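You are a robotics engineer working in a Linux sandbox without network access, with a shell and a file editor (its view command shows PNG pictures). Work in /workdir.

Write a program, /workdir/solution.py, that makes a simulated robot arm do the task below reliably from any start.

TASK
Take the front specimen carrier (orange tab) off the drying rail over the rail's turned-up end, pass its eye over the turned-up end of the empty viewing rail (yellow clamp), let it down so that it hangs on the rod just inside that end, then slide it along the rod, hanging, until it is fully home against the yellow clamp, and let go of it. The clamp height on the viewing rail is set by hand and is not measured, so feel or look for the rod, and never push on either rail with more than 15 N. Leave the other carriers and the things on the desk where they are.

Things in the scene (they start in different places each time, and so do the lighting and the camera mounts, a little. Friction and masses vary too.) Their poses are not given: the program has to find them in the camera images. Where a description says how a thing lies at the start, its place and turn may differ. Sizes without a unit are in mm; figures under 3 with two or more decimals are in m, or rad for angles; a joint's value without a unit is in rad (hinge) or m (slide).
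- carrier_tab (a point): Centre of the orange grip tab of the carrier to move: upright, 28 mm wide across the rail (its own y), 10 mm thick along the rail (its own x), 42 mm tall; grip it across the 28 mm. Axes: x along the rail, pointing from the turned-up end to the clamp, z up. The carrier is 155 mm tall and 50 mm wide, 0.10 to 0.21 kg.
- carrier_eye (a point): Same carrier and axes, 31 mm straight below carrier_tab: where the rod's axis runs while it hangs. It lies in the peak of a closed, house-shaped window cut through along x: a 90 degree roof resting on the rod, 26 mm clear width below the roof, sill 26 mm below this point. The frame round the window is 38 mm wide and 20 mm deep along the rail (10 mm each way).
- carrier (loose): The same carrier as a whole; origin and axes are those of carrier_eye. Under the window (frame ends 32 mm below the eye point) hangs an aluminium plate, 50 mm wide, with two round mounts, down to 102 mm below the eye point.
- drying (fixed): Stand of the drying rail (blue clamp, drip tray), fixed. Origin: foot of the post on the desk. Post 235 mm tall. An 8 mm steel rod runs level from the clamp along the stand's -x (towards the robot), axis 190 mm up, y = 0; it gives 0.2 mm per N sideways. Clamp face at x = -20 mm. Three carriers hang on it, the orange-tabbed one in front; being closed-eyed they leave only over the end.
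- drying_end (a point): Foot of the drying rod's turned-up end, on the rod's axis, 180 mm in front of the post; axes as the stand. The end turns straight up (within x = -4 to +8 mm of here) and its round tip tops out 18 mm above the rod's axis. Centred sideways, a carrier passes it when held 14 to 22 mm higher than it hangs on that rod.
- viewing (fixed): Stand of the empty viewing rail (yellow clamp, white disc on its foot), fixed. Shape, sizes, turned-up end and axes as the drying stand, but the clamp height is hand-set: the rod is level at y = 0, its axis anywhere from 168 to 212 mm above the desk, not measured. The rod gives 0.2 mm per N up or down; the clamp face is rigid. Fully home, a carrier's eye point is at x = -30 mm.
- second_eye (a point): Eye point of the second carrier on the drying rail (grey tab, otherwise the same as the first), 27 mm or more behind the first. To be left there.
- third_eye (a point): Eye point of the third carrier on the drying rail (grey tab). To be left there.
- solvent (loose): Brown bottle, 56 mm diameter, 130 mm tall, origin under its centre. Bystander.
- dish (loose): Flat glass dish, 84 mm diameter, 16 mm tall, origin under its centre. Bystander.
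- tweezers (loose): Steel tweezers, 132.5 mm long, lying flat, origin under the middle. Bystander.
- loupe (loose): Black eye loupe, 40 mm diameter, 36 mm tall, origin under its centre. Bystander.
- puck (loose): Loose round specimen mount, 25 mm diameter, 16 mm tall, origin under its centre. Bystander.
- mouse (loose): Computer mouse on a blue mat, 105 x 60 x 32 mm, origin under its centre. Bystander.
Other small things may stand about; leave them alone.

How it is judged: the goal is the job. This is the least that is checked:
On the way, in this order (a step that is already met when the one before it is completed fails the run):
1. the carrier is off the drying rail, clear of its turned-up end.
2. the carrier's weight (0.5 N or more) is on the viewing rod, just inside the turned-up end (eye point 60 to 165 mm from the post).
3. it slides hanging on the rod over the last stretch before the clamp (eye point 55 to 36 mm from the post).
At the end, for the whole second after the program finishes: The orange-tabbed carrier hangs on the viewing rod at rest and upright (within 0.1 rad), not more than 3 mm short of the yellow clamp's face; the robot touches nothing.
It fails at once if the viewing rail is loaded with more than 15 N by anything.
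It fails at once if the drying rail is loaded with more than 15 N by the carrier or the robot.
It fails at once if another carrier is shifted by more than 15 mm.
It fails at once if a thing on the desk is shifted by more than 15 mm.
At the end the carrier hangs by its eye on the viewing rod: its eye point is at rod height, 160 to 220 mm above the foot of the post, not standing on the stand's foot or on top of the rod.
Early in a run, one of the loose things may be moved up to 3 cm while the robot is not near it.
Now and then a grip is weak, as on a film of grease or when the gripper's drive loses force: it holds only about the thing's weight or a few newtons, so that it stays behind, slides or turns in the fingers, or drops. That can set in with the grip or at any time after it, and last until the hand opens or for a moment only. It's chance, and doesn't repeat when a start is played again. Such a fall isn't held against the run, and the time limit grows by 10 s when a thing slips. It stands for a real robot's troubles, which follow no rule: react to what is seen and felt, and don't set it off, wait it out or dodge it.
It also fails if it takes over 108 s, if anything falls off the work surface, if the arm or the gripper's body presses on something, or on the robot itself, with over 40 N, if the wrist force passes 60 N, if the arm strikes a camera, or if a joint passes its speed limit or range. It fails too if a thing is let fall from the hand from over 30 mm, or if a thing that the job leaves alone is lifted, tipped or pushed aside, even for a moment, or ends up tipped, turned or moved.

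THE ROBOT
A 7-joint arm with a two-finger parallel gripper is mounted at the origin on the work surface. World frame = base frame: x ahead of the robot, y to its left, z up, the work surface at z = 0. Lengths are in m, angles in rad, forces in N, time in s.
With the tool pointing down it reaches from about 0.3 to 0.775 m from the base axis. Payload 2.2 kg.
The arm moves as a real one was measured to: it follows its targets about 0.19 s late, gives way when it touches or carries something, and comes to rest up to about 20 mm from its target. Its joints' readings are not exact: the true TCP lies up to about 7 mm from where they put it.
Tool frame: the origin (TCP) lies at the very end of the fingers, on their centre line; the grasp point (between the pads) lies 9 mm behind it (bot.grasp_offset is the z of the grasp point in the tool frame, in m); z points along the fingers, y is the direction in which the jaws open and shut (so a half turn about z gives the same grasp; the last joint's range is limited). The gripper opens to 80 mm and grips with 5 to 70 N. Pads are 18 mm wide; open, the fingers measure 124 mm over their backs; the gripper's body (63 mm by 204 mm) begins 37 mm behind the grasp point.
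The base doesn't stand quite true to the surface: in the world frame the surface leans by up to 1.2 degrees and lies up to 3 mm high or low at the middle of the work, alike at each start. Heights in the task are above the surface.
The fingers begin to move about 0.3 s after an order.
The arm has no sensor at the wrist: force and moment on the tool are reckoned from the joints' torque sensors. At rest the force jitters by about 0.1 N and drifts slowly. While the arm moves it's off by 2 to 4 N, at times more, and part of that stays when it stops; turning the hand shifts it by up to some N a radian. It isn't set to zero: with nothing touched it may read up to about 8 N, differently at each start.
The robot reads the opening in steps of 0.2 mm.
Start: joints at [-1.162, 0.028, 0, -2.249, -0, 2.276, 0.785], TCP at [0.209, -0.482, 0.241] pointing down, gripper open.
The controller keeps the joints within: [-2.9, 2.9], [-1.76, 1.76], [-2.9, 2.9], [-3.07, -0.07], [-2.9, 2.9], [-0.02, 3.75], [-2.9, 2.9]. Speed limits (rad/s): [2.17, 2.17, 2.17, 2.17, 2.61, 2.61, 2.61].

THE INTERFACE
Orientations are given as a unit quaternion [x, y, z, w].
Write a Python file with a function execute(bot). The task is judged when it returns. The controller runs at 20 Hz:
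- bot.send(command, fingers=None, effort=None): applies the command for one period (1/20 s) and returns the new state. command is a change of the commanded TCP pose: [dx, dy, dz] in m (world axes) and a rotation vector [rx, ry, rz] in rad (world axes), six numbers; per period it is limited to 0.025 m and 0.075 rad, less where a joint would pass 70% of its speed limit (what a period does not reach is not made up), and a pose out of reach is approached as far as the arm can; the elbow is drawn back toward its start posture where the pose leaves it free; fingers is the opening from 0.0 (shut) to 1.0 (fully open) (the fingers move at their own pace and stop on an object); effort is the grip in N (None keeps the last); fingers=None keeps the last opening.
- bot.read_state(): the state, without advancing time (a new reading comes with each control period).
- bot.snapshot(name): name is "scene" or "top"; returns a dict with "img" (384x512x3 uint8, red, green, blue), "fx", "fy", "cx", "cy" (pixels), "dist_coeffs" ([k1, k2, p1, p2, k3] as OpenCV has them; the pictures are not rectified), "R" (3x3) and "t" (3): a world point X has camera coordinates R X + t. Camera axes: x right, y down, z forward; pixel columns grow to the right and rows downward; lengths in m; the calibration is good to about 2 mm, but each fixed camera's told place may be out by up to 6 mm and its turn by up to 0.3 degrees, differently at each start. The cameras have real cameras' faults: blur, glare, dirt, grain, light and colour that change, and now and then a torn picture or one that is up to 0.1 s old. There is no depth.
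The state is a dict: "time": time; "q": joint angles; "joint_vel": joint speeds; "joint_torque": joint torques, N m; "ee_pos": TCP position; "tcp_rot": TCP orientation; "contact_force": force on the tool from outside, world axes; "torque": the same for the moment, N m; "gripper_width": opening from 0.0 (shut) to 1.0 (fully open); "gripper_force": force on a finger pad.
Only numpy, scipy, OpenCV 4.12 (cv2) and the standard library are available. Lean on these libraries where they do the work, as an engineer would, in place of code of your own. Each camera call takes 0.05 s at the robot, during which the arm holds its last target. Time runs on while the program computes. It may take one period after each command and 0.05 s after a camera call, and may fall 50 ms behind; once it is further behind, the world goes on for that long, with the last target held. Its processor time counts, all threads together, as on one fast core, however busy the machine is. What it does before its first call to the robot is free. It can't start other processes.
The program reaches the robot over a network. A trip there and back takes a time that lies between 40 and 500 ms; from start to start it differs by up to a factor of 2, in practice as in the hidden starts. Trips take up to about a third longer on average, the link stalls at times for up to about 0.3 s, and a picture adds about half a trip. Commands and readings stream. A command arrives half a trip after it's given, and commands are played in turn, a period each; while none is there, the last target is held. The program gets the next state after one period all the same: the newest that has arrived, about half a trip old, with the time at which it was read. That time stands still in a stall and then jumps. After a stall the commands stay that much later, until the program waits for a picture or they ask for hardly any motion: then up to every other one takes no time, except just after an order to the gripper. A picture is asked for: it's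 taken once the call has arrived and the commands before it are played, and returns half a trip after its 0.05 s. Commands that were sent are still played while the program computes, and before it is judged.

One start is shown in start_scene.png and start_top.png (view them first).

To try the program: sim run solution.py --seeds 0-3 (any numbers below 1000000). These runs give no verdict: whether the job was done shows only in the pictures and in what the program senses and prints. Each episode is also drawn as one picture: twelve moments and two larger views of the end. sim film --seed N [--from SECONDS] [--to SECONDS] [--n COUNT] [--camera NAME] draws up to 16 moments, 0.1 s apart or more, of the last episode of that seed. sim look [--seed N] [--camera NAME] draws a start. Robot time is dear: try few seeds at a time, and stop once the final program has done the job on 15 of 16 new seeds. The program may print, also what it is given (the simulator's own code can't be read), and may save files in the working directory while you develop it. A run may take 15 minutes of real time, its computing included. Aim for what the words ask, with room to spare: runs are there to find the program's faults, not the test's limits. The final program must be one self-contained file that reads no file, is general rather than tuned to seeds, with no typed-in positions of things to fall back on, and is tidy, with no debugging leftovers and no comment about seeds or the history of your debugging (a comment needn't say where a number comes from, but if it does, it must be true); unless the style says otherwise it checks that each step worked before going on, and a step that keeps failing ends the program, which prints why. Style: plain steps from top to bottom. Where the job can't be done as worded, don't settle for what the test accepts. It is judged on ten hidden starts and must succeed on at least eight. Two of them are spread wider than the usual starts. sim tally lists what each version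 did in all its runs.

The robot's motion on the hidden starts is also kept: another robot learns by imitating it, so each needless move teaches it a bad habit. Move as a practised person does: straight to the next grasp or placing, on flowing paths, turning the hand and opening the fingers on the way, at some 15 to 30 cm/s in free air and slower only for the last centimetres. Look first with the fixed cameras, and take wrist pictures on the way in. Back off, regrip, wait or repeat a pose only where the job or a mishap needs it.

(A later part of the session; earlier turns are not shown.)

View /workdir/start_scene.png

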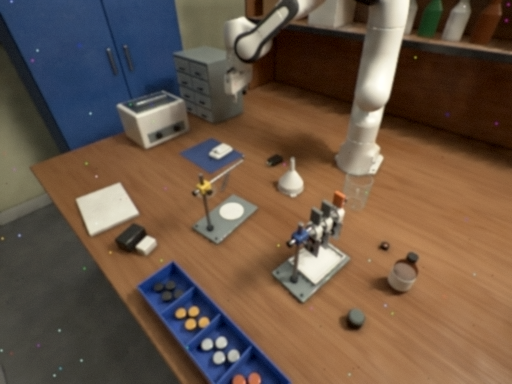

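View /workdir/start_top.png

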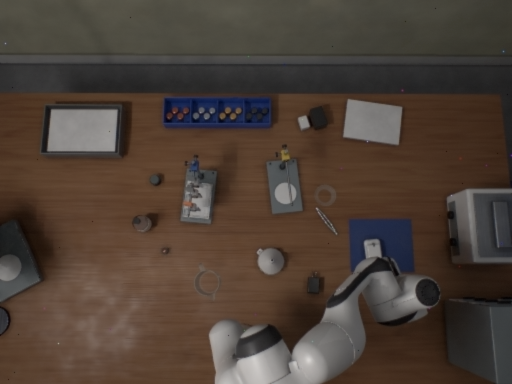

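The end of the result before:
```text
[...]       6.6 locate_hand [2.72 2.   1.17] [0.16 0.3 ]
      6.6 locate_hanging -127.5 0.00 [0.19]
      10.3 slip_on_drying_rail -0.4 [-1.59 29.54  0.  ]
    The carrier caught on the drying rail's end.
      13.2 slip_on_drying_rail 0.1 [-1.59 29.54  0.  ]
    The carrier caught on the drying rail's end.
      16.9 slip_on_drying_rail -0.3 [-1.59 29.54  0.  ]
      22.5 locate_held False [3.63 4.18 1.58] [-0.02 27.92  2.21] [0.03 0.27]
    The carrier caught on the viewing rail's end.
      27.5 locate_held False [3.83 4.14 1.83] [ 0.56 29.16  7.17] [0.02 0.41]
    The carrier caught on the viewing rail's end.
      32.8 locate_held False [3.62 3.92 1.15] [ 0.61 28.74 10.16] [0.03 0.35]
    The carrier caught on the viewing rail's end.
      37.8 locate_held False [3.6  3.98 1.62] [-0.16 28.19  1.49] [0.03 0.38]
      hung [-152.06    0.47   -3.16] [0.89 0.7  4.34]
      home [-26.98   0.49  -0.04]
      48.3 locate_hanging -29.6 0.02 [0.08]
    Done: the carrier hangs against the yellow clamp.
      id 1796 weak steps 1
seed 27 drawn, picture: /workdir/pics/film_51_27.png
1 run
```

```bash
cd /workdir && cat -n solution.py | sed -n 1,480p
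```

```bash
cd /workdir && cat -n solution.py | sed -n 481,1000p
```

```bash
cd /workdir && cat dev/ev.py dev/e5.py dev/wrap.py; diff dev/run.py dev/rund.py; ls data; sim tally
```

View /workdir/pics/film_50_26.png

```text
     1	"""Move the orange-tabbed carrier from the drying rail to the viewing rail.
     2	
     3	The eye clears a turned-up end by only 3 to 4 mm, less than the errors of the
     4	cameras and of the arm.  So stands, hand and carrier are all located in the same
     5	pictures, by drawing models of them over the pictures, and the arm's springiness
     6	and joint friction are compensated.  The job itself is execute(), at the end.
     7	
     8	Poses are 4x4 matrices.  The frames of rails, carrier and hand all have x along
     9	the rail (towards the clamp) and z up.
    10	"""
    11	import cv2
    12	import numpy as np
    13	from numpy.linalg import inv, norm
    14	from scipy.optimize import brentq
    15	from scipy.sparse import csr_matrix
    16	from scipy.spatial.transform import Rotation
    17	
    18	MM = 1e-3
    19	
    20	
    21	def pose(xyz=(0, 0, 0), rotvec=(0, 0, 0)):
    22	    T = np.eye(4)
    23	    T[:3, :3] = cv2.Rodrigues(np.array(rotvec, float))[0]
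    24	    T[:3, 3] = xyz
    25	    return T
    26	
    27	
    28	def apply(T, points):
    29	    return np.asarray(points) @ T[:3, :3].T + T[:3, 3]
    30	
    31	
    32	def difference(A, B):
    33	    """Shift and turn (outer axes) that take pose B to pose A."""
    34	    return np.r_[A[:3, 3] - B[:3, 3], Rotation.from_matrix(A[:3, :3] @ B[:3, :3].T).as_rotvec()]
    35	
    36	
    37	def shifted(T, d):
    38	    S = pose(T[:3, 3] + d[:3], d[3:])
    39	    S[:3, :3] = S[:3, :3] @ T[:3, :3]
    40	    return S
    41	
    42	
    43	class Failed(Exception):
    44	    """The job cannot go on."""
    45	
    46	
    47	class Slipped(Exception):
    48	    """The carrier is no longer held as it should be."""
    49	
    50	
    51	# ---------------------------------------------------------------- the arm
    52	
    53	PERIOD = 0.05
    54	LINKS = [(0, 0.333, 0), (0, 0, -1), (0, 0.316, 1), (0.0825, 0, 1), (-0.0825, 0.384, -1), (0, 0, 1), (0.088, 0, 1)]
    55	FLANGE, TOOL, STROKE = 0.107, 0.2192, 0.08
    56	TOOL_DOWN = pose(rotvec=[np.pi, 0, 0])
    57	TURN_AS_LENGTH = np.array([1, 1, 1, 0.2, 0.2, 0.2])
    58	
    59	# The arm's response, fitted to logged motions in free air and scaled to its stiffness in contact.
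    60	JOINT_SPRING, FLANGE_SPRING = np.diag([46.4, 39, 67.2, 24.7, 44.7, 25.9, 7.5]), np.diag([381] * 3 + [11.5] * 3)
    61	JOINT_DAMPER, FLANGE_DAMPER = np.diag([4.76, 8.4, 12.4, 5.77, 4.59, 1.94, 0.65]), np.diag([27.3] * 3 + [1.4] * 3)
    62	JOINT_MASS, FLANGE_MASS = np.diag([0.49, 0.99, 0.01, 0.01, 0.01, 0.08, 0.04]), np.diag([3.9] * 3 + [0] * 3)
    63	JOINT_FRICTION = np.array([0.77, 1.14, 0.61, 0.95, 0.83, 0.83, 0.34])
    64	JOINT_BIAS = np.array([-0.2, -0.31, 0.47, 1.12, -0.27, -0.08, -0.05])
    65	ELBOW_PULL, START_DROOP = 0.041, 4.5 * MM
    66	# The joints' true angles less their readings, fitted to pictures of the hand.
    67	JOINT_ERROR = np.array([-0.7, -7.6, 2.9, -9.0, 12.4, -9.8, 11.4]) * 1e-3
    68	
    69	FAST, NEAR, CAREFUL = 0.28, 0.08, 0.022     # m/s
    70	GIVE = 3.5 * MM                             # being pushed this far off the path takes about 2.5 N
    71	
    72	
    73	def kinematics(q):
    74	    """TCP pose, and the Jacobians at the TCP and at the flange."""
    75	    T, axes, origins = np.eye(4), np.zeros((7, 3)), np.zeros((7, 3))
    76	    for i, (a, d, sa) in enumerate(LINKS):
    77	        c, s, ca = np.cos(q[i]), np.sin(q[i]), 1 - abs(sa)
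    78	        T = T @ [[c, -s, 0, a], [s * ca, c * ca, -sa, -d * sa], [s * sa, c * sa, ca, d * ca], [0, 0, 0, 1]]
    79	        axes[i], origins[i] = T[:3, 2], T[:3, 3]
    80	    J = [np.vstack([np.cross(axes, origins[6] + axes[6] * L - origins).T, axes.T]) for L in (TOOL, FLANGE)]
    81	    return T @ pose([0, 0, TOOL], [0, 0, -np.pi / 4]), *J
    82	
    83	
    84	class Arm:
    85	    """Follows TCP paths closely, by commanding a pose that leads the springy, sticky joints."""
    86	
    87	    def __init__(self, bot):
    88	        self.bot, self.state = bot, bot.read_state()
    89	        self.q = self.q_command = np.array(self.state["q"])
    90	        self.dq, self.sliding = np.zeros(7), np.zeros(7)
    91	        self.goal = self.measured()
    92	        self.command = pose([0, 0, -START_DROOP]) @ kinematics(self.q)[0]
    93	        self.planned = [self.goal] * 8
    94	        self.sag = np.zeros(6)          # the model's error, learned while nothing is touched
    95	        self.give = np.zeros(6)         # how far the arm is pushed off its path
    96	        self.weight, self.fresh = 0.0, True
    97	        self.fingers = self.effort = None
    98	        self.holding = False
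    99	
   100	    def measured(self):
   101	        return kinematics(self.state["q"] + JOINT_ERROR)[0]
   102	
   103	    def opening(self):
   104	        return self.state["gripper_width"] * STROKE
   105	
   106	    def step(self, goal):
   107	        """One period towards goal.  Errors are not fed back here, so that contacts stay soft."""
   108	        self.goal = goal
   109	        T, J, Jf = kinematics(self.q + JOINT_ERROR)
   110	        compliance = inv(JOINT_SPRING + Jf.T @ FLANGE_SPRING @ Jf)
   111	        damper, mass = JOINT_DAMPER + Jf.T @ FLANGE_DAMPER @ Jf, JOINT_MASS + Jf.T @ FLANGE_MASS @ Jf
   112	        needed = np.linalg.pinv(J) @ difference(shifted(goal, -self.sag), T)
   113	        elbow = np.linalg.svd(J)[2][6]
   114	        elbow_target = elbow @ self.q_command - ELBOW_PULL * self.q_command[2] * elbow[2]
   115	
   116	        def lead(swing):
   117	            dq = needed + swing * elbow
   118	            sliding = np.clip(self.sliding + np.clip(dq / 0.0006, -0.7, 0.7), -1, 1)
   119	            torque = 0.7 * mass @ (dq - self.dq) / PERIOD ** 2 + damper @ dq / PERIOD
   120	            torque += JOINT_FRICTION * sliding - JOINT_BIAS + J[2] * self.weight
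   121	            return dq, self.q + dq, sliding, self.q + dq + compliance @ torque
   122	
   123	        # The controller chooses the elbow, so plan with the swing that it will cause.
   124	        swing = brentq(lambda s: elbow @ lead(s)[3] - elbow_target, -0.5, 0.5, xtol=1e-6)
   125	        self.dq, self.q, self.sliding, self.q_command = lead(swing)
   126	        change = difference(kinematics(self.q_command)[0], self.command)
   127	        change /= max(1, norm(change[:3]) / 0.024, norm(change[3:]) / 0.072)
   128	        self.command = shifted(self.command, change)
   129	        before, self.state = self.state["time"], self.bot.send(change, self.fingers, self.effort)
   130	        self.fresh = self.state["time"] > before
   131	
   132	        # Readings come late, so compare them with the nearest of the recent poses.
   133	        self.planned = self.planned[1:] + [kinematics(self.q + JOINT_ERROR)[0]]
   134	        if self.fresh:
   135	            now = self.measured()
   136	            self.give = min((difference(now, P) - self.sag for P in self.planned[:6]), key=lambda e: norm(e[:3]))
   137	        if self.holding and self.opening() < 20 * MM:
   138	            raise Slipped("the carrier has left the fingers")
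   139	
   140	    def path(self, legs):
   141	        """Poses a period apart along (pose, speed) legs, with corners and changes of speed rounded."""
   142	        knots = np.array([np.zeros(6)] + [difference(P, self.goal) for P, _ in legs])
   143	        speeds = np.array([speed for _, speed in legs])
   144	        lengths = norm(np.diff(knots, axis=0) * TURN_AS_LENGTH, axis=1)
   145	        times = np.r_[0, np.cumsum(lengths / speeds + 1e-6)]
   146	        window = np.hanning(round((0.45 + 1.8 * speeds.max()) / PERIOD))[1:-1]
   147	        t = np.arange(1 - len(window), times[-1] / PERIOD + len(window)) * PERIOD
   148	        smooth = [np.convolve(np.interp(t, times, k), window / window.sum(), "valid") for k in knots.T]
   149	        return [shifted(self.goal, d) for d in np.transpose(smooth)[1:]]
   150	
   151	    def move(self, *legs):
   152	        for P in self.path(legs):
   153	            self.step(P)
   154	
   155	    def feel_along(self, *legs):
   156	        """Move, but stop and return False if something is in the way of the first, careful legs."""
   157	        careful = True
   158	        for P in self.path(legs):
   159	            careful &= norm(difference(P, self.goal)[:3]) < 1.1 * CAREFUL * PERIOD
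   160	            self.step(P)
   161	            waited = 0
   162	            while careful and (not self.fresh or norm(self.give[:3]) > GIVE):
   163	                self.step(P)
   164	                waited += self.fresh
   165	                if waited > 10:
   166	                    return False
   167	        return True
   168	
   169	    def hold(self, seconds):
   170	        for _ in range(round(seconds / PERIOD)):
   171	            self.step(self.goal)
   172	
   173	    def at_rest(self):
   174	        """Read the state after a wait in free air, and take what is left of the way as the model's error."""
   175	        self.state = self.bot.read_state()
   176	        self.sag = difference(self.measured(), self.planned[-1])
   177	        self.goal, self.give = self.measured(), np.zeros(6)
   178	
   179	    def grips_firmly(self):
   180	        return self.state["gripper_force"] > 0.5 * self.effort and self.opening() < 31 * MM
   181	
   182	    def close(self, effort):
   183	        """Close the fingers and tell whether they hold something as wide as the tab."""
   184	        self.fingers, self.effort = 0.0, effort
   185	        for _ in range(30):
   186	            self.step(self.goal)
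   187	            if self.grips_firmly():
   188	                break
   189	        self.holding = self.grips_firmly() and self.opening() > 24 * MM
   190	        return self.holding
   191	
   192	    def open(self, width):
   193	        self.holding, self.weight, self.fingers = False, 0.0, width / STROKE
   194	        for _ in range(40):
   195	            if self.opening() > 34 * MM:
   196	                return
   197	            self.step(self.goal)
   198	        raise Failed("the fingers do not open")
   199	
   200	
   201	# ---------------------------------------------------------------- fitting models to pictures
   202	
   203	FINE = 4                                # models are drawn this much finer than the pixels
   204	BLUR = {"scene": (0.98, 1.97), "top": (0.58, 1.66)}         # of brightness and of colour, in pixels
   205	BRIGHTNESS_AND_COLOUR = np.float32([[0.299, 0.587, 0.114], [-0.169, -0.331, 0.5], [0.5, -0.419, -0.081]]).T
   206	CHANNELS = [([0], 3.0), ([1, 2], 5.0)]  # with a discount, since neighbouring pixels err alike
   207	
   208	
   209	class View:
   210	    """A few pictures from one camera merged into one, with the camera's calibration."""
   211	
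   212	    def __init__(self, name, shots, T=None):
   213	        s = shots[0]
   214	        self.blur = BLUR[name]
   215	        self.f, self.c = np.array([s["fx"], s["fy"]]), np.array([s["cx"], s["cy"]])
   216	        self.T = np.vstack([np.c_[s["R"], s["t"]], [0, 0, 0, 1]]) if T is None else T
   217	        imgs = np.float32([shot["img"] for shot in shots])
   218	        self.img = imgs.sum(0) - imgs.max(0) - imgs.min(0) if len(imgs) == 3 else imgs.mean(0)
   219	        if np.any(s["dist_coeffs"]):
   220	            K = np.array([[s["fx"], 0, s["cx"]], [0, s["fy"], s["cy"]], [0, 0, 1]])
   221	            self.img = cv2.undistort(self.img, K, np.array(s["dist_coeffs"]))
   222	
   223	    def pixels(self, camera_points):
   224	        return camera_points[..., :2] / camera_points[..., 2:] * self.f + self.c
   225	
   226	    def colours(self, points):
   227	        """The colours seen at a grid of world points."""
   228	        uv = self.pixels(apply(self.T, points)).astype(np.float32)
   229	        return cv2.remap(self.img, uv, None, cv2.INTER_LINEAR, borderMode=cv2.BORDER_REPLICATE)
   230	
   231	    def tint(self, points, more, less):
   232	        """By how much one colour channel exceeds another there."""
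   233	        rgb = self.colours(points)
   234	        return (rgb[..., more] - rgb[..., less]) / (rgb.sum(2) + 20)
   235	
   236	
   237	def prism(material, layer, outline, axis, lo, hi, rounded=False, far_outline=None):
   238	    """A convex solid (mm): an anticlockwise outline drawn out along an axis.
   239	
   240	    Higher layers hide lower ones.  Faces of one material that look the same way share a colour.
   241	    """
   242	    n = len(outline)
   243	    v = np.array([(lo, a, b) for a, b in outline] + [(hi, a, b) for a, b in far_outline or outline], float)
   244	    v = np.roll(v, axis, 1) * MM
   245	    loops = [np.arange(n)[::-1], np.arange(n) + n]
   246	    loops += [np.array([i, (i + 1) % n, (i + 1) % n + n, i + n]) for i in range(n)]
   247	    a, b, c = (v[[loop[k] for loop in loops]] for k in range(3))
   248	    normals = np.cross(b - a, c - b)
   249	    ways = np.round(1.2 * normals / norm(normals, axis=1, keepdims=True)).astype(int).tolist()
   250	    names = [f"{material}/{'side' if rounded and i > 1 else way}" for i, way in enumerate(ways)]
   251	    return layer, v, list(zip(names, loops, normals))
   252	
   253	
   254	def box(material, layer, x, y, z):
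   255	    return prism(material, layer, [(x[0], y[0]), (x[1], y[0]), (x[1], y[1]), (x[0], y[1])], 2, *z)
   256	
   257	
   258	def cylinder(material, layer, centre, radius, axis, lo, hi, rounded=True):
   259	    n = 8 if radius < 10 else 20
   260	    a = (np.arange(n) + 0.5) * 2 * np.pi / n
   261	    radius *= (1 + np.tan(np.pi / n) * n / np.pi) / 2
   262	    return prism(material, layer, np.c_[np.cos(a), np.sin(a)] * radius + centre, axis, lo, hi, rounded)
   263	
   264	
   265	class Overlay:
   266	    """Compares rigid bodies, drawn face by face, with a patch of a picture.
   267	
   268	    The faces' colours are fitted too, and slow changes of light are filtered out, so only
   269	    outlines count.  The material "ignore" covers what is not modelled.  A backdrop is an
   270	    earlier view that shows what lies behind the bodies.
   271	    """
   272	
   273	    def __init__(self, view, bodies, poses, backdrop=None, margin=9):
   274	        self.view = view
   275	        faces, extent = [], []
   276	        for body, (solids, T) in enumerate(zip(bodies, poses)):
   277	            camera = inv(view.T @ T)[:3, 3]
   278	            for layer, v, sides in solids:
   279	                distance = norm(v.mean(0) - camera)
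   280	                faces += [(layer, -distance, body, name, v[loop]) for name, loop, normal in sides
   281	                          if normal @ (camera - v[loop[0]]) > 0]
   282	                if not sides[0][0].startswith("ignore"):
   283	                    extent.append(view.pixels(apply(view.T @ T, v)))
   284	        _, _, body, name, corners = zip(*sorted(faces, key=lambda face: face[:2]))
   285	        names = ["background/"] + sorted(set(name))
   286	        self.label, self.body = np.array([0] + [names.index(n) for n in name]), np.array(body)
   287	        self.corners, self.first = np.vstack(corners), np.cumsum([0] + [len(c) for c in corners])
   288	        material = np.array([n.split("/")[0] for n in names])
   289	        self.ignored = material == "ignore"
   290	        same, identity = material[:, None] == material, np.eye(len(names))
   291	        self.alike = 0.15 * (identity - same / same.sum(1)) + 0.003 * identity
   292	
   293	        self.lo = np.maximum(np.vstack(extent).min(0).astype(int) - margin, 0)
   294	        hi = np.vstack(extent).max(0).astype(int) + margin
   295	        window = np.s_[self.lo[1]:hi[1], self.lo[0]:hi[0]]
   296	        self.patch = view.img[window] @ BRIGHTNESS_AND_COLOUR
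   297	        self.h, self.w = self.patch.shape[:2]
   298	        self.behind = np.zeros_like(self.patch)
   299	        if backdrop is not None:
   300	            gain = np.median((view.img[::6, ::6] + 1) / (backdrop.img[::6, ::6] + 1), (0, 1))
   301	            self.behind = backdrop.img[window] * gain @ BRIGHTNESS_AND_COLOUR
   302	        self.pixel = (np.arange(self.h * FINE) // FINE * self.w)[:, None] + np.arange(self.w * FINE) // FINE
   303	        self.trust = np.ones((2, self.h * self.w), np.float32)
   304	
   305	    def draw(self, poses):
   306	        """Draw the bodies; note how much of each pixel each colour covers, and which pixels count."""
   307	        T = (self.view.T @ np.array(poses))[np.repeat(self.body, np.diff(self.first))]
   308	        self.points = np.einsum("nij,nj->ni", T[:, :3, :3], self.corners) + T[:, :3, 3]
   309	        uv = np.round(((self.view.pixels(self.points) - self.lo + 0.5) * FINE - 0.5) * 16).astype(np.int32)
   310	        self.face = np.zeros(self.pixel.shape, np.uint16)
   311	        for k in range(len(self.body)):
   312	            cv2.fillConvexPoly(self.face, uv[self.first[k]:self.first[k + 1]], k + 1, cv2.LINE_8, 4)
   313	        n = len(self.ignored)
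   314	        count = np.bincount((self.pixel * n + self.label[self.face]).ravel(), minlength=self.h * self.w * n)
   315	        self.cover = count.astype(np.float32).reshape(self.h, self.w, n) / FINE ** 2
   316	        ignored = self.cover[..., self.ignored].sum(2)
   317	        self.known = np.float32(cv2.dilate(ignored, np.ones((3, 3))) < 0.5)[..., None]
   318	        near = cv2.dilate(1 - self.cover[..., 0] - ignored, np.ones((7, 7))) > 0.5
   319	        self.used = np.flatnonzero(near * self.known[..., 0])
   320	        self.share = cv2.blur(self.known, (9, 9))[..., None] + 1e-6
   321	
   322	    def detail(self, image):
   323	        """The pixels that count, less their surroundings' mean."""
   324	        mean = cv2.blur(image * self.known, (9, 9)).reshape(image.shape) / self.share
   325	        return (image - mean).reshape(self.h * self.w, -1)[self.used]
   326	
   327	    def explained(self, poses, shifts=((0, 0),)):
   328	        """How much of the patch's brightness the bodies explain, for each of some shifts in whole pixels."""
   329	        self.draw(poses)
   330	        patch, behind = (np.dstack([np.roll(image[..., 0], (-v, -u), (0, 1)) for u, v in shifts])
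   331	                         for image in (self.patch, self.behind))
   332	        cover = cv2.GaussianBlur(self.cover, (0, 0), self.view.blur[0])
   333	        A, y = self.detail(cover), self.detail(patch - behind * cover[..., :1])
   334	        left = y - A @ np.linalg.solve(A.T @ A + self.alike, A.T @ y)
   335	        return abs(self.detail(patch - behind)).sum(0) - abs(left).sum(0)
   336	
   337	    def best_shift(self, poses, radius):
   338	        """The shift (world axes) across the line of sight that explains most."""
   339	        shifts = [(u, v) for u in range(-radius, radius + 1) for v in range(-radius, radius + 1)]
   340	        best = shifts[self.explained(poses, shifts).argmax()]
   341	        return self.view.T[:3, :3].T @ np.r_[best / self.view.f * self.points[:, 2].mean(), 0]
   342	
   343	    def borders(self, twists):
   344	        """For each bit of border between two faces: its pixel, both faces, and its shift per parameter."""
   345	        start, face, p = self.first[:-1], self.face, self.points
   346	        normal = np.cross(p[start + 1] - p[start], p[start + 2] - p[start + 1])
   347	        nearest, farthest = np.minimum.reduceat(p[:, 2], start), np.maximum.reduceat(p[:, 2], start)
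   348	        motion = (self.view.T @ twists @ inv(self.view.T))[:, :, :3]
   349	        found = []
   350	        for axis, (dv, du) in enumerate([(0, 1), (1, 0)]):
   351	            v, u = np.nonzero(face[:-1, :-1] != np.roll(face, (-dv, -du), (0, 1))[:-1, :-1])
   352	            one, two = face[v, u], face[v + dv, u + du]
   353	            front = np.maximum(one, two) - 1
   354	            ray = np.c_[((np.c_[u, v] + 0.5) / FINE - 0.5 + self.lo - self.view.c) / self.view.f, np.ones(len(u))]
   355	            z = (normal * p[start]).sum(1)[front] / (normal[front] * ray).sum(1)
   356	            z = np.clip(z, nearest[front], farthest[front])[:, None]
   357	            d = np.einsum("knij,nj->nki", motion[:, self.body[front]], np.c_[ray * z, np.ones(len(u))])
   358	            shift = (d[..., axis] - d[..., 2] * ray[:, axis, None]) * self.view.f[axis] / z / (2 * FINE)
   359	            found += [(self.pixel[v + i * dv, u + i * du], one, two, shift) for i in (0, 1)]
   360	        return [np.concatenate(column) for column in zip(*found)]
   361	
   362	    def compare(self, poses, twists, extra_blur):
   363	        """Normal equations, and the share of the detail that is left unexplained.
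   364	
   365	        twists[k, b] is the motion of body b per unit of parameter k.
   366	        """
   367	        self.draw(poses)
   368	        live = np.flatnonzero(np.abs(twists).sum((1, 2, 3)))
   369	        pixel, one, two, shift = self.borders(twists[live])
   370	        if len(self.used) < 20 or not len(pixel):
   371	            raise Failed("a thing that has to be located is out of sight")
   372	        gather = csr_matrix((np.ones(len(pixel)), (pixel, np.arange(len(pixel)))), (self.h * self.w, len(pixel)))
   373	        H, g, misfit = np.zeros((len(twists),) * 2), np.zeros(len(twists)), 0
   374	        for i, (channels, discount) in enumerate(CHANNELS):
   375	            blur, behind = self.view.blur[i] + extra_blur, self.behind[..., channels]
   376	            cover = cv2.GaussianBlur(self.cover, (0, 0), blur)
   377	            A, y = self.detail(cover), self.detail(self.patch[..., channels] - behind * cover[..., :1])
   378	            trust = self.trust[i, self.used, None]
   379	            solver = np.float32(inv((A * trust).T @ A + self.alike)) @ (A * trust).T
   380	            colour = solver @ y
   381	            left = y - A @ colour
   382	            whiten = np.linalg.cholesky(inv((left * trust).T @ left / trust.sum() + 0.3 * np.eye(len(channels))))
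   383	            self.trust[i, self.used] = (1 + ((left @ whiten) ** 2).mean(1) / 4) ** -0.7
   384	            misfit += (trust * left ** 2).sum() / (trust * y ** 2).sum() / 2
   385	
   386	            contrast = colour[self.label[one]] - colour[self.label[two]]
   387	            contrast += behind.reshape(-1, len(channels))[pixel] * ((one == 0) * 1.0 - (two == 0))[:, None]
   388	            G = gather @ (shift[:, :, None] * (contrast @ whiten)[:, None]).reshape(len(pixel), -1)
   389	            G = cv2.GaussianBlur(np.float32(G).reshape(self.h, self.w, -1), (0, 0), blur)
   390	            G = self.detail(G.reshape(self.h, self.w, -1))
   391	            G = ((G - A @ (solver @ G)) * np.sqrt(trust)).reshape(len(left), len(live), -1)
   392	            G = G.transpose(1, 0, 2).reshape(len(live), -1) / discount
   393	            H[np.ix_(live, live)] += G @ G.T
   394	            g[live] += G @ (left @ whiten * np.sqrt(trust)).ravel() / discount
   395	        return H, g, misfit
   396	
   397	
   398	def fit(overlays, place, x, expected, spread, rounds=7, extra_blur=0.0):
   399	    """Gauss-Newton fit of the parameters x; place(x) gives each overlay's poses.  Also returns the misfits."""
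   400	    x, prior = np.array(x, float), np.diag(np.array(spread, float) ** -2.0)
   401	    for _ in range(rounds):
   402	        poses, nudged = place(x), [place(x + 1e-6 * e) for e in np.eye(len(x))]
   403	        H, g, misfits = prior, prior @ (expected - x), []
   404	        for i, overlay in enumerate(overlays):
   405	            twists = (np.array([n[i] for n in nudged]) - poses[i]) / 1e-6 @ inv(poses[i])
   406	            Hi, gi, misfit = overlay.compare(poses[i], twists, extra_blur)
   407	            H, g, misfits = H + Hi, g + gi, misfits + [misfit]
   408	        step = np.linalg.solve(H, g)
   409	        x += 1.3 * step
   410	        if step @ H @ step < 0.1:
   411	            break
   412	    return x, np.array(misfits)
   413	
   414	
   415	# ---------------------------------------------------------------- shapes (mm), from the task or fitted to pictures
   416	
   417	def stand_shape(rod_height):
   418	    return [box("foot", 0, (-178, 29.3), (-59.4, 59.4), (0, 10.5)),
   419	            cylinder("screw", 1, (18.2, -45), 6, 2, 10.5, 12.5), cylinder("screw", 1, (18.2, 45), 6, 2, 10.5, 12.5),
   420	            cylinder("collar", 2, (0, 0), 11, 2, 10.5, 22), cylinder("post", 3, (0, 0), 5, 2, 22, rod_height - 5),
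   421	            cylinder("post", 6, (0, 0), 5, 2, min(rod_height + 17, 233), 235)]
   422	
   423	
   424	def rod_shape(up_to, tip_layer):
   425	    return [cylinder("rod", 4, (0, 0), 4, 0, -178, up_to, False), cylinder("tip", tip_layer, (-179, 0), 4, 2, 0, 17)]
   426	
   427	
   428	def other_carriers_shape(front):
   429	    """Wherever the grey carriers may hang, behind a front one."""
   430	    return [box("ignore", 6, (front + 24, -35), (-13, 13), (0, 51)),
   431	            box("ignore", 4.6, (front + 19, -25), (-18, 18), (-32, 0)),
   432	            box("ignore", 3.6, (front + 27, -30), (-24, 24), (-101, -32))]
   433	
   434	
   435	def mirrored(outline, side):
   436	    return [(side * y, z) for y, z in outline][::side]
   437	
   438	
   439	def hand_shape(opening):
   440	    """Fingers and the lower part of the gripper's body, about the TCP."""
   441	    def outline(x, y):
   442	        return [(x, 5 - y), (x, y - 5), (x - 5, y), (5 - x, y), (-x, y - 5), (-x, 5 - y), (5 - x, -y), (x - 5, -y)]
   443	
   444	    solids = [prism("body", 8, outline(19.1, 97.3), 2, 48.2, 85, far_outline=outline(24.8, 102.7)),
   445	              box("ignore", 9, (-32, 32), (-108, 112), (83, 120))]
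   446	    for material, above, half, corners in (("pad", 0, 7.4, [(0.9, -0.3), (8.4, -0.3), (8.4, 14.8), (0.9, 14.8)]),
   447	                                           ("tip", 0, 7.7, [(8.4, -0.3), (14.3, -0.3), (15.5, 14.7), (8.4, 14.7)]),
   448	                                           ("finger", 0.5, 8.7, [(6.8, 14.7), (15.5, 14.7), (31.2, 47), (20.1, 47)])):
   449	        for side, layer in ((1, 7), (-1, 5)):
   450	            section = mirrored(np.add(corners, (opening / 2, 0)), side)
   451	            solids.append(prism(material, layer + above, section, 0, -half, half))
   452	    return solids
   453	
   454	
   455	WRIST = [cylinder("wrist", 1, (0, 0), 40.3, 2, 230, 274), cylinder("ring", 2, (0, 0), 33.7, 2, 290.8, 290.9),
   456	         cylinder("cap", 3, (0, 0), 32.4, 2, 291, 291.1),
   457	         box("ignore", 0, (-45, 45), (-130, 130), (110, 140)), box("ignore", 1.5, (-130, -20), (-48, 48), (215, 280))]
   458	TRAY = [box("well", 1, (-163.3, -21.7), (-54.8, 54.8), (11.6, 11.7)),
   459	        box("far wall", 1.1, (-163.3, -158.9), (-54.8, 54.8), (11.7, 25.3)),
   460	        box("right wall", 1.2, (-158.9, -21.7), (-54.8, -50.4), (11.7, 25.3)),
   461	        box("left wall", 1.3, (-163.3, -21.7), (50.4, 54.8), (10.5, 25.3)),
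   462	        box("near wall", 1.4, (-26.1, -21.7), (-54.8, 54.8), (10.5, 25.3))]
   463	DISC = [cylinder("disc", 1, (-104.4, 0), 42.2, 2, 10.5, 15.3)]
   464	CLAMP = [box("clamp", 4, (-20, 14.6), (-11.9, 11.9), (-9.3, 9.7)), cylinder("post", 5, (0, 0), 5, 2, 9.7, 21),
   465	         cylinder("bolt", 4, (0, 0), 3, 0, 14.6, 28.8), cylinder("knob", 4, (0, 0), 7.9, 0, 28.8, 34.6),
   466	         cylinder("bolt", 4, (0, 3.9), 3, 1, 11.9, 28), cylinder("knob", 4, (0, 3.9), 7.9, 1, 28, 33.9)]
   467	FRAME_SIDE = [(13, -26), (19, -26), (19, -3.1), (13, -7.3)]
   468	FRAME_ROOF = [(13, -7.3), (19, -3.1), (1, 12.1), (0, 12.1), (0, 5.7)]
   469	CARRIER = [box("tab", 6, (-5, 5), (-14, 14), (12.1, 52)), box("frame", 4, (-10, 10), (-19, 19), (-32, -26)),
   470	           *[prism("frame", 4.1, mirrored(FRAME_SIDE, side), 0, -10, 10) for side in (1, -1)],
   471	           *[prism("frame", 4.2, mirrored(FRAME_ROOF, side), 0, -10, 10) for side in (1, -1)],
   472	           box("plate", 3, (-1.8, 1.8), (-25, 25), (-102, -32)),
   473	           *[cylinder("mount", 3.5, (0, z), 11.9, 0, 1.8, 6.9) for z in (-49.9, -81.6)],
   474	           *[cylinder("specimen", 3.6, (0, z), 6.4, 0, 6.9, 7) for z in (-49.9, -81.6)]]
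   475	IGNORED_ROD = [box("ignore", 6.5, (-183, -20), (-3, 3), (-3, 3)), box("ignore", 6.5, (-183, -176), (-3, 3), (0, 17))]
   476	
   477	
   478	# ---------------------------------------------------------------- looking
   479	
   480	RED, GREEN, BLUE = range(3)
```

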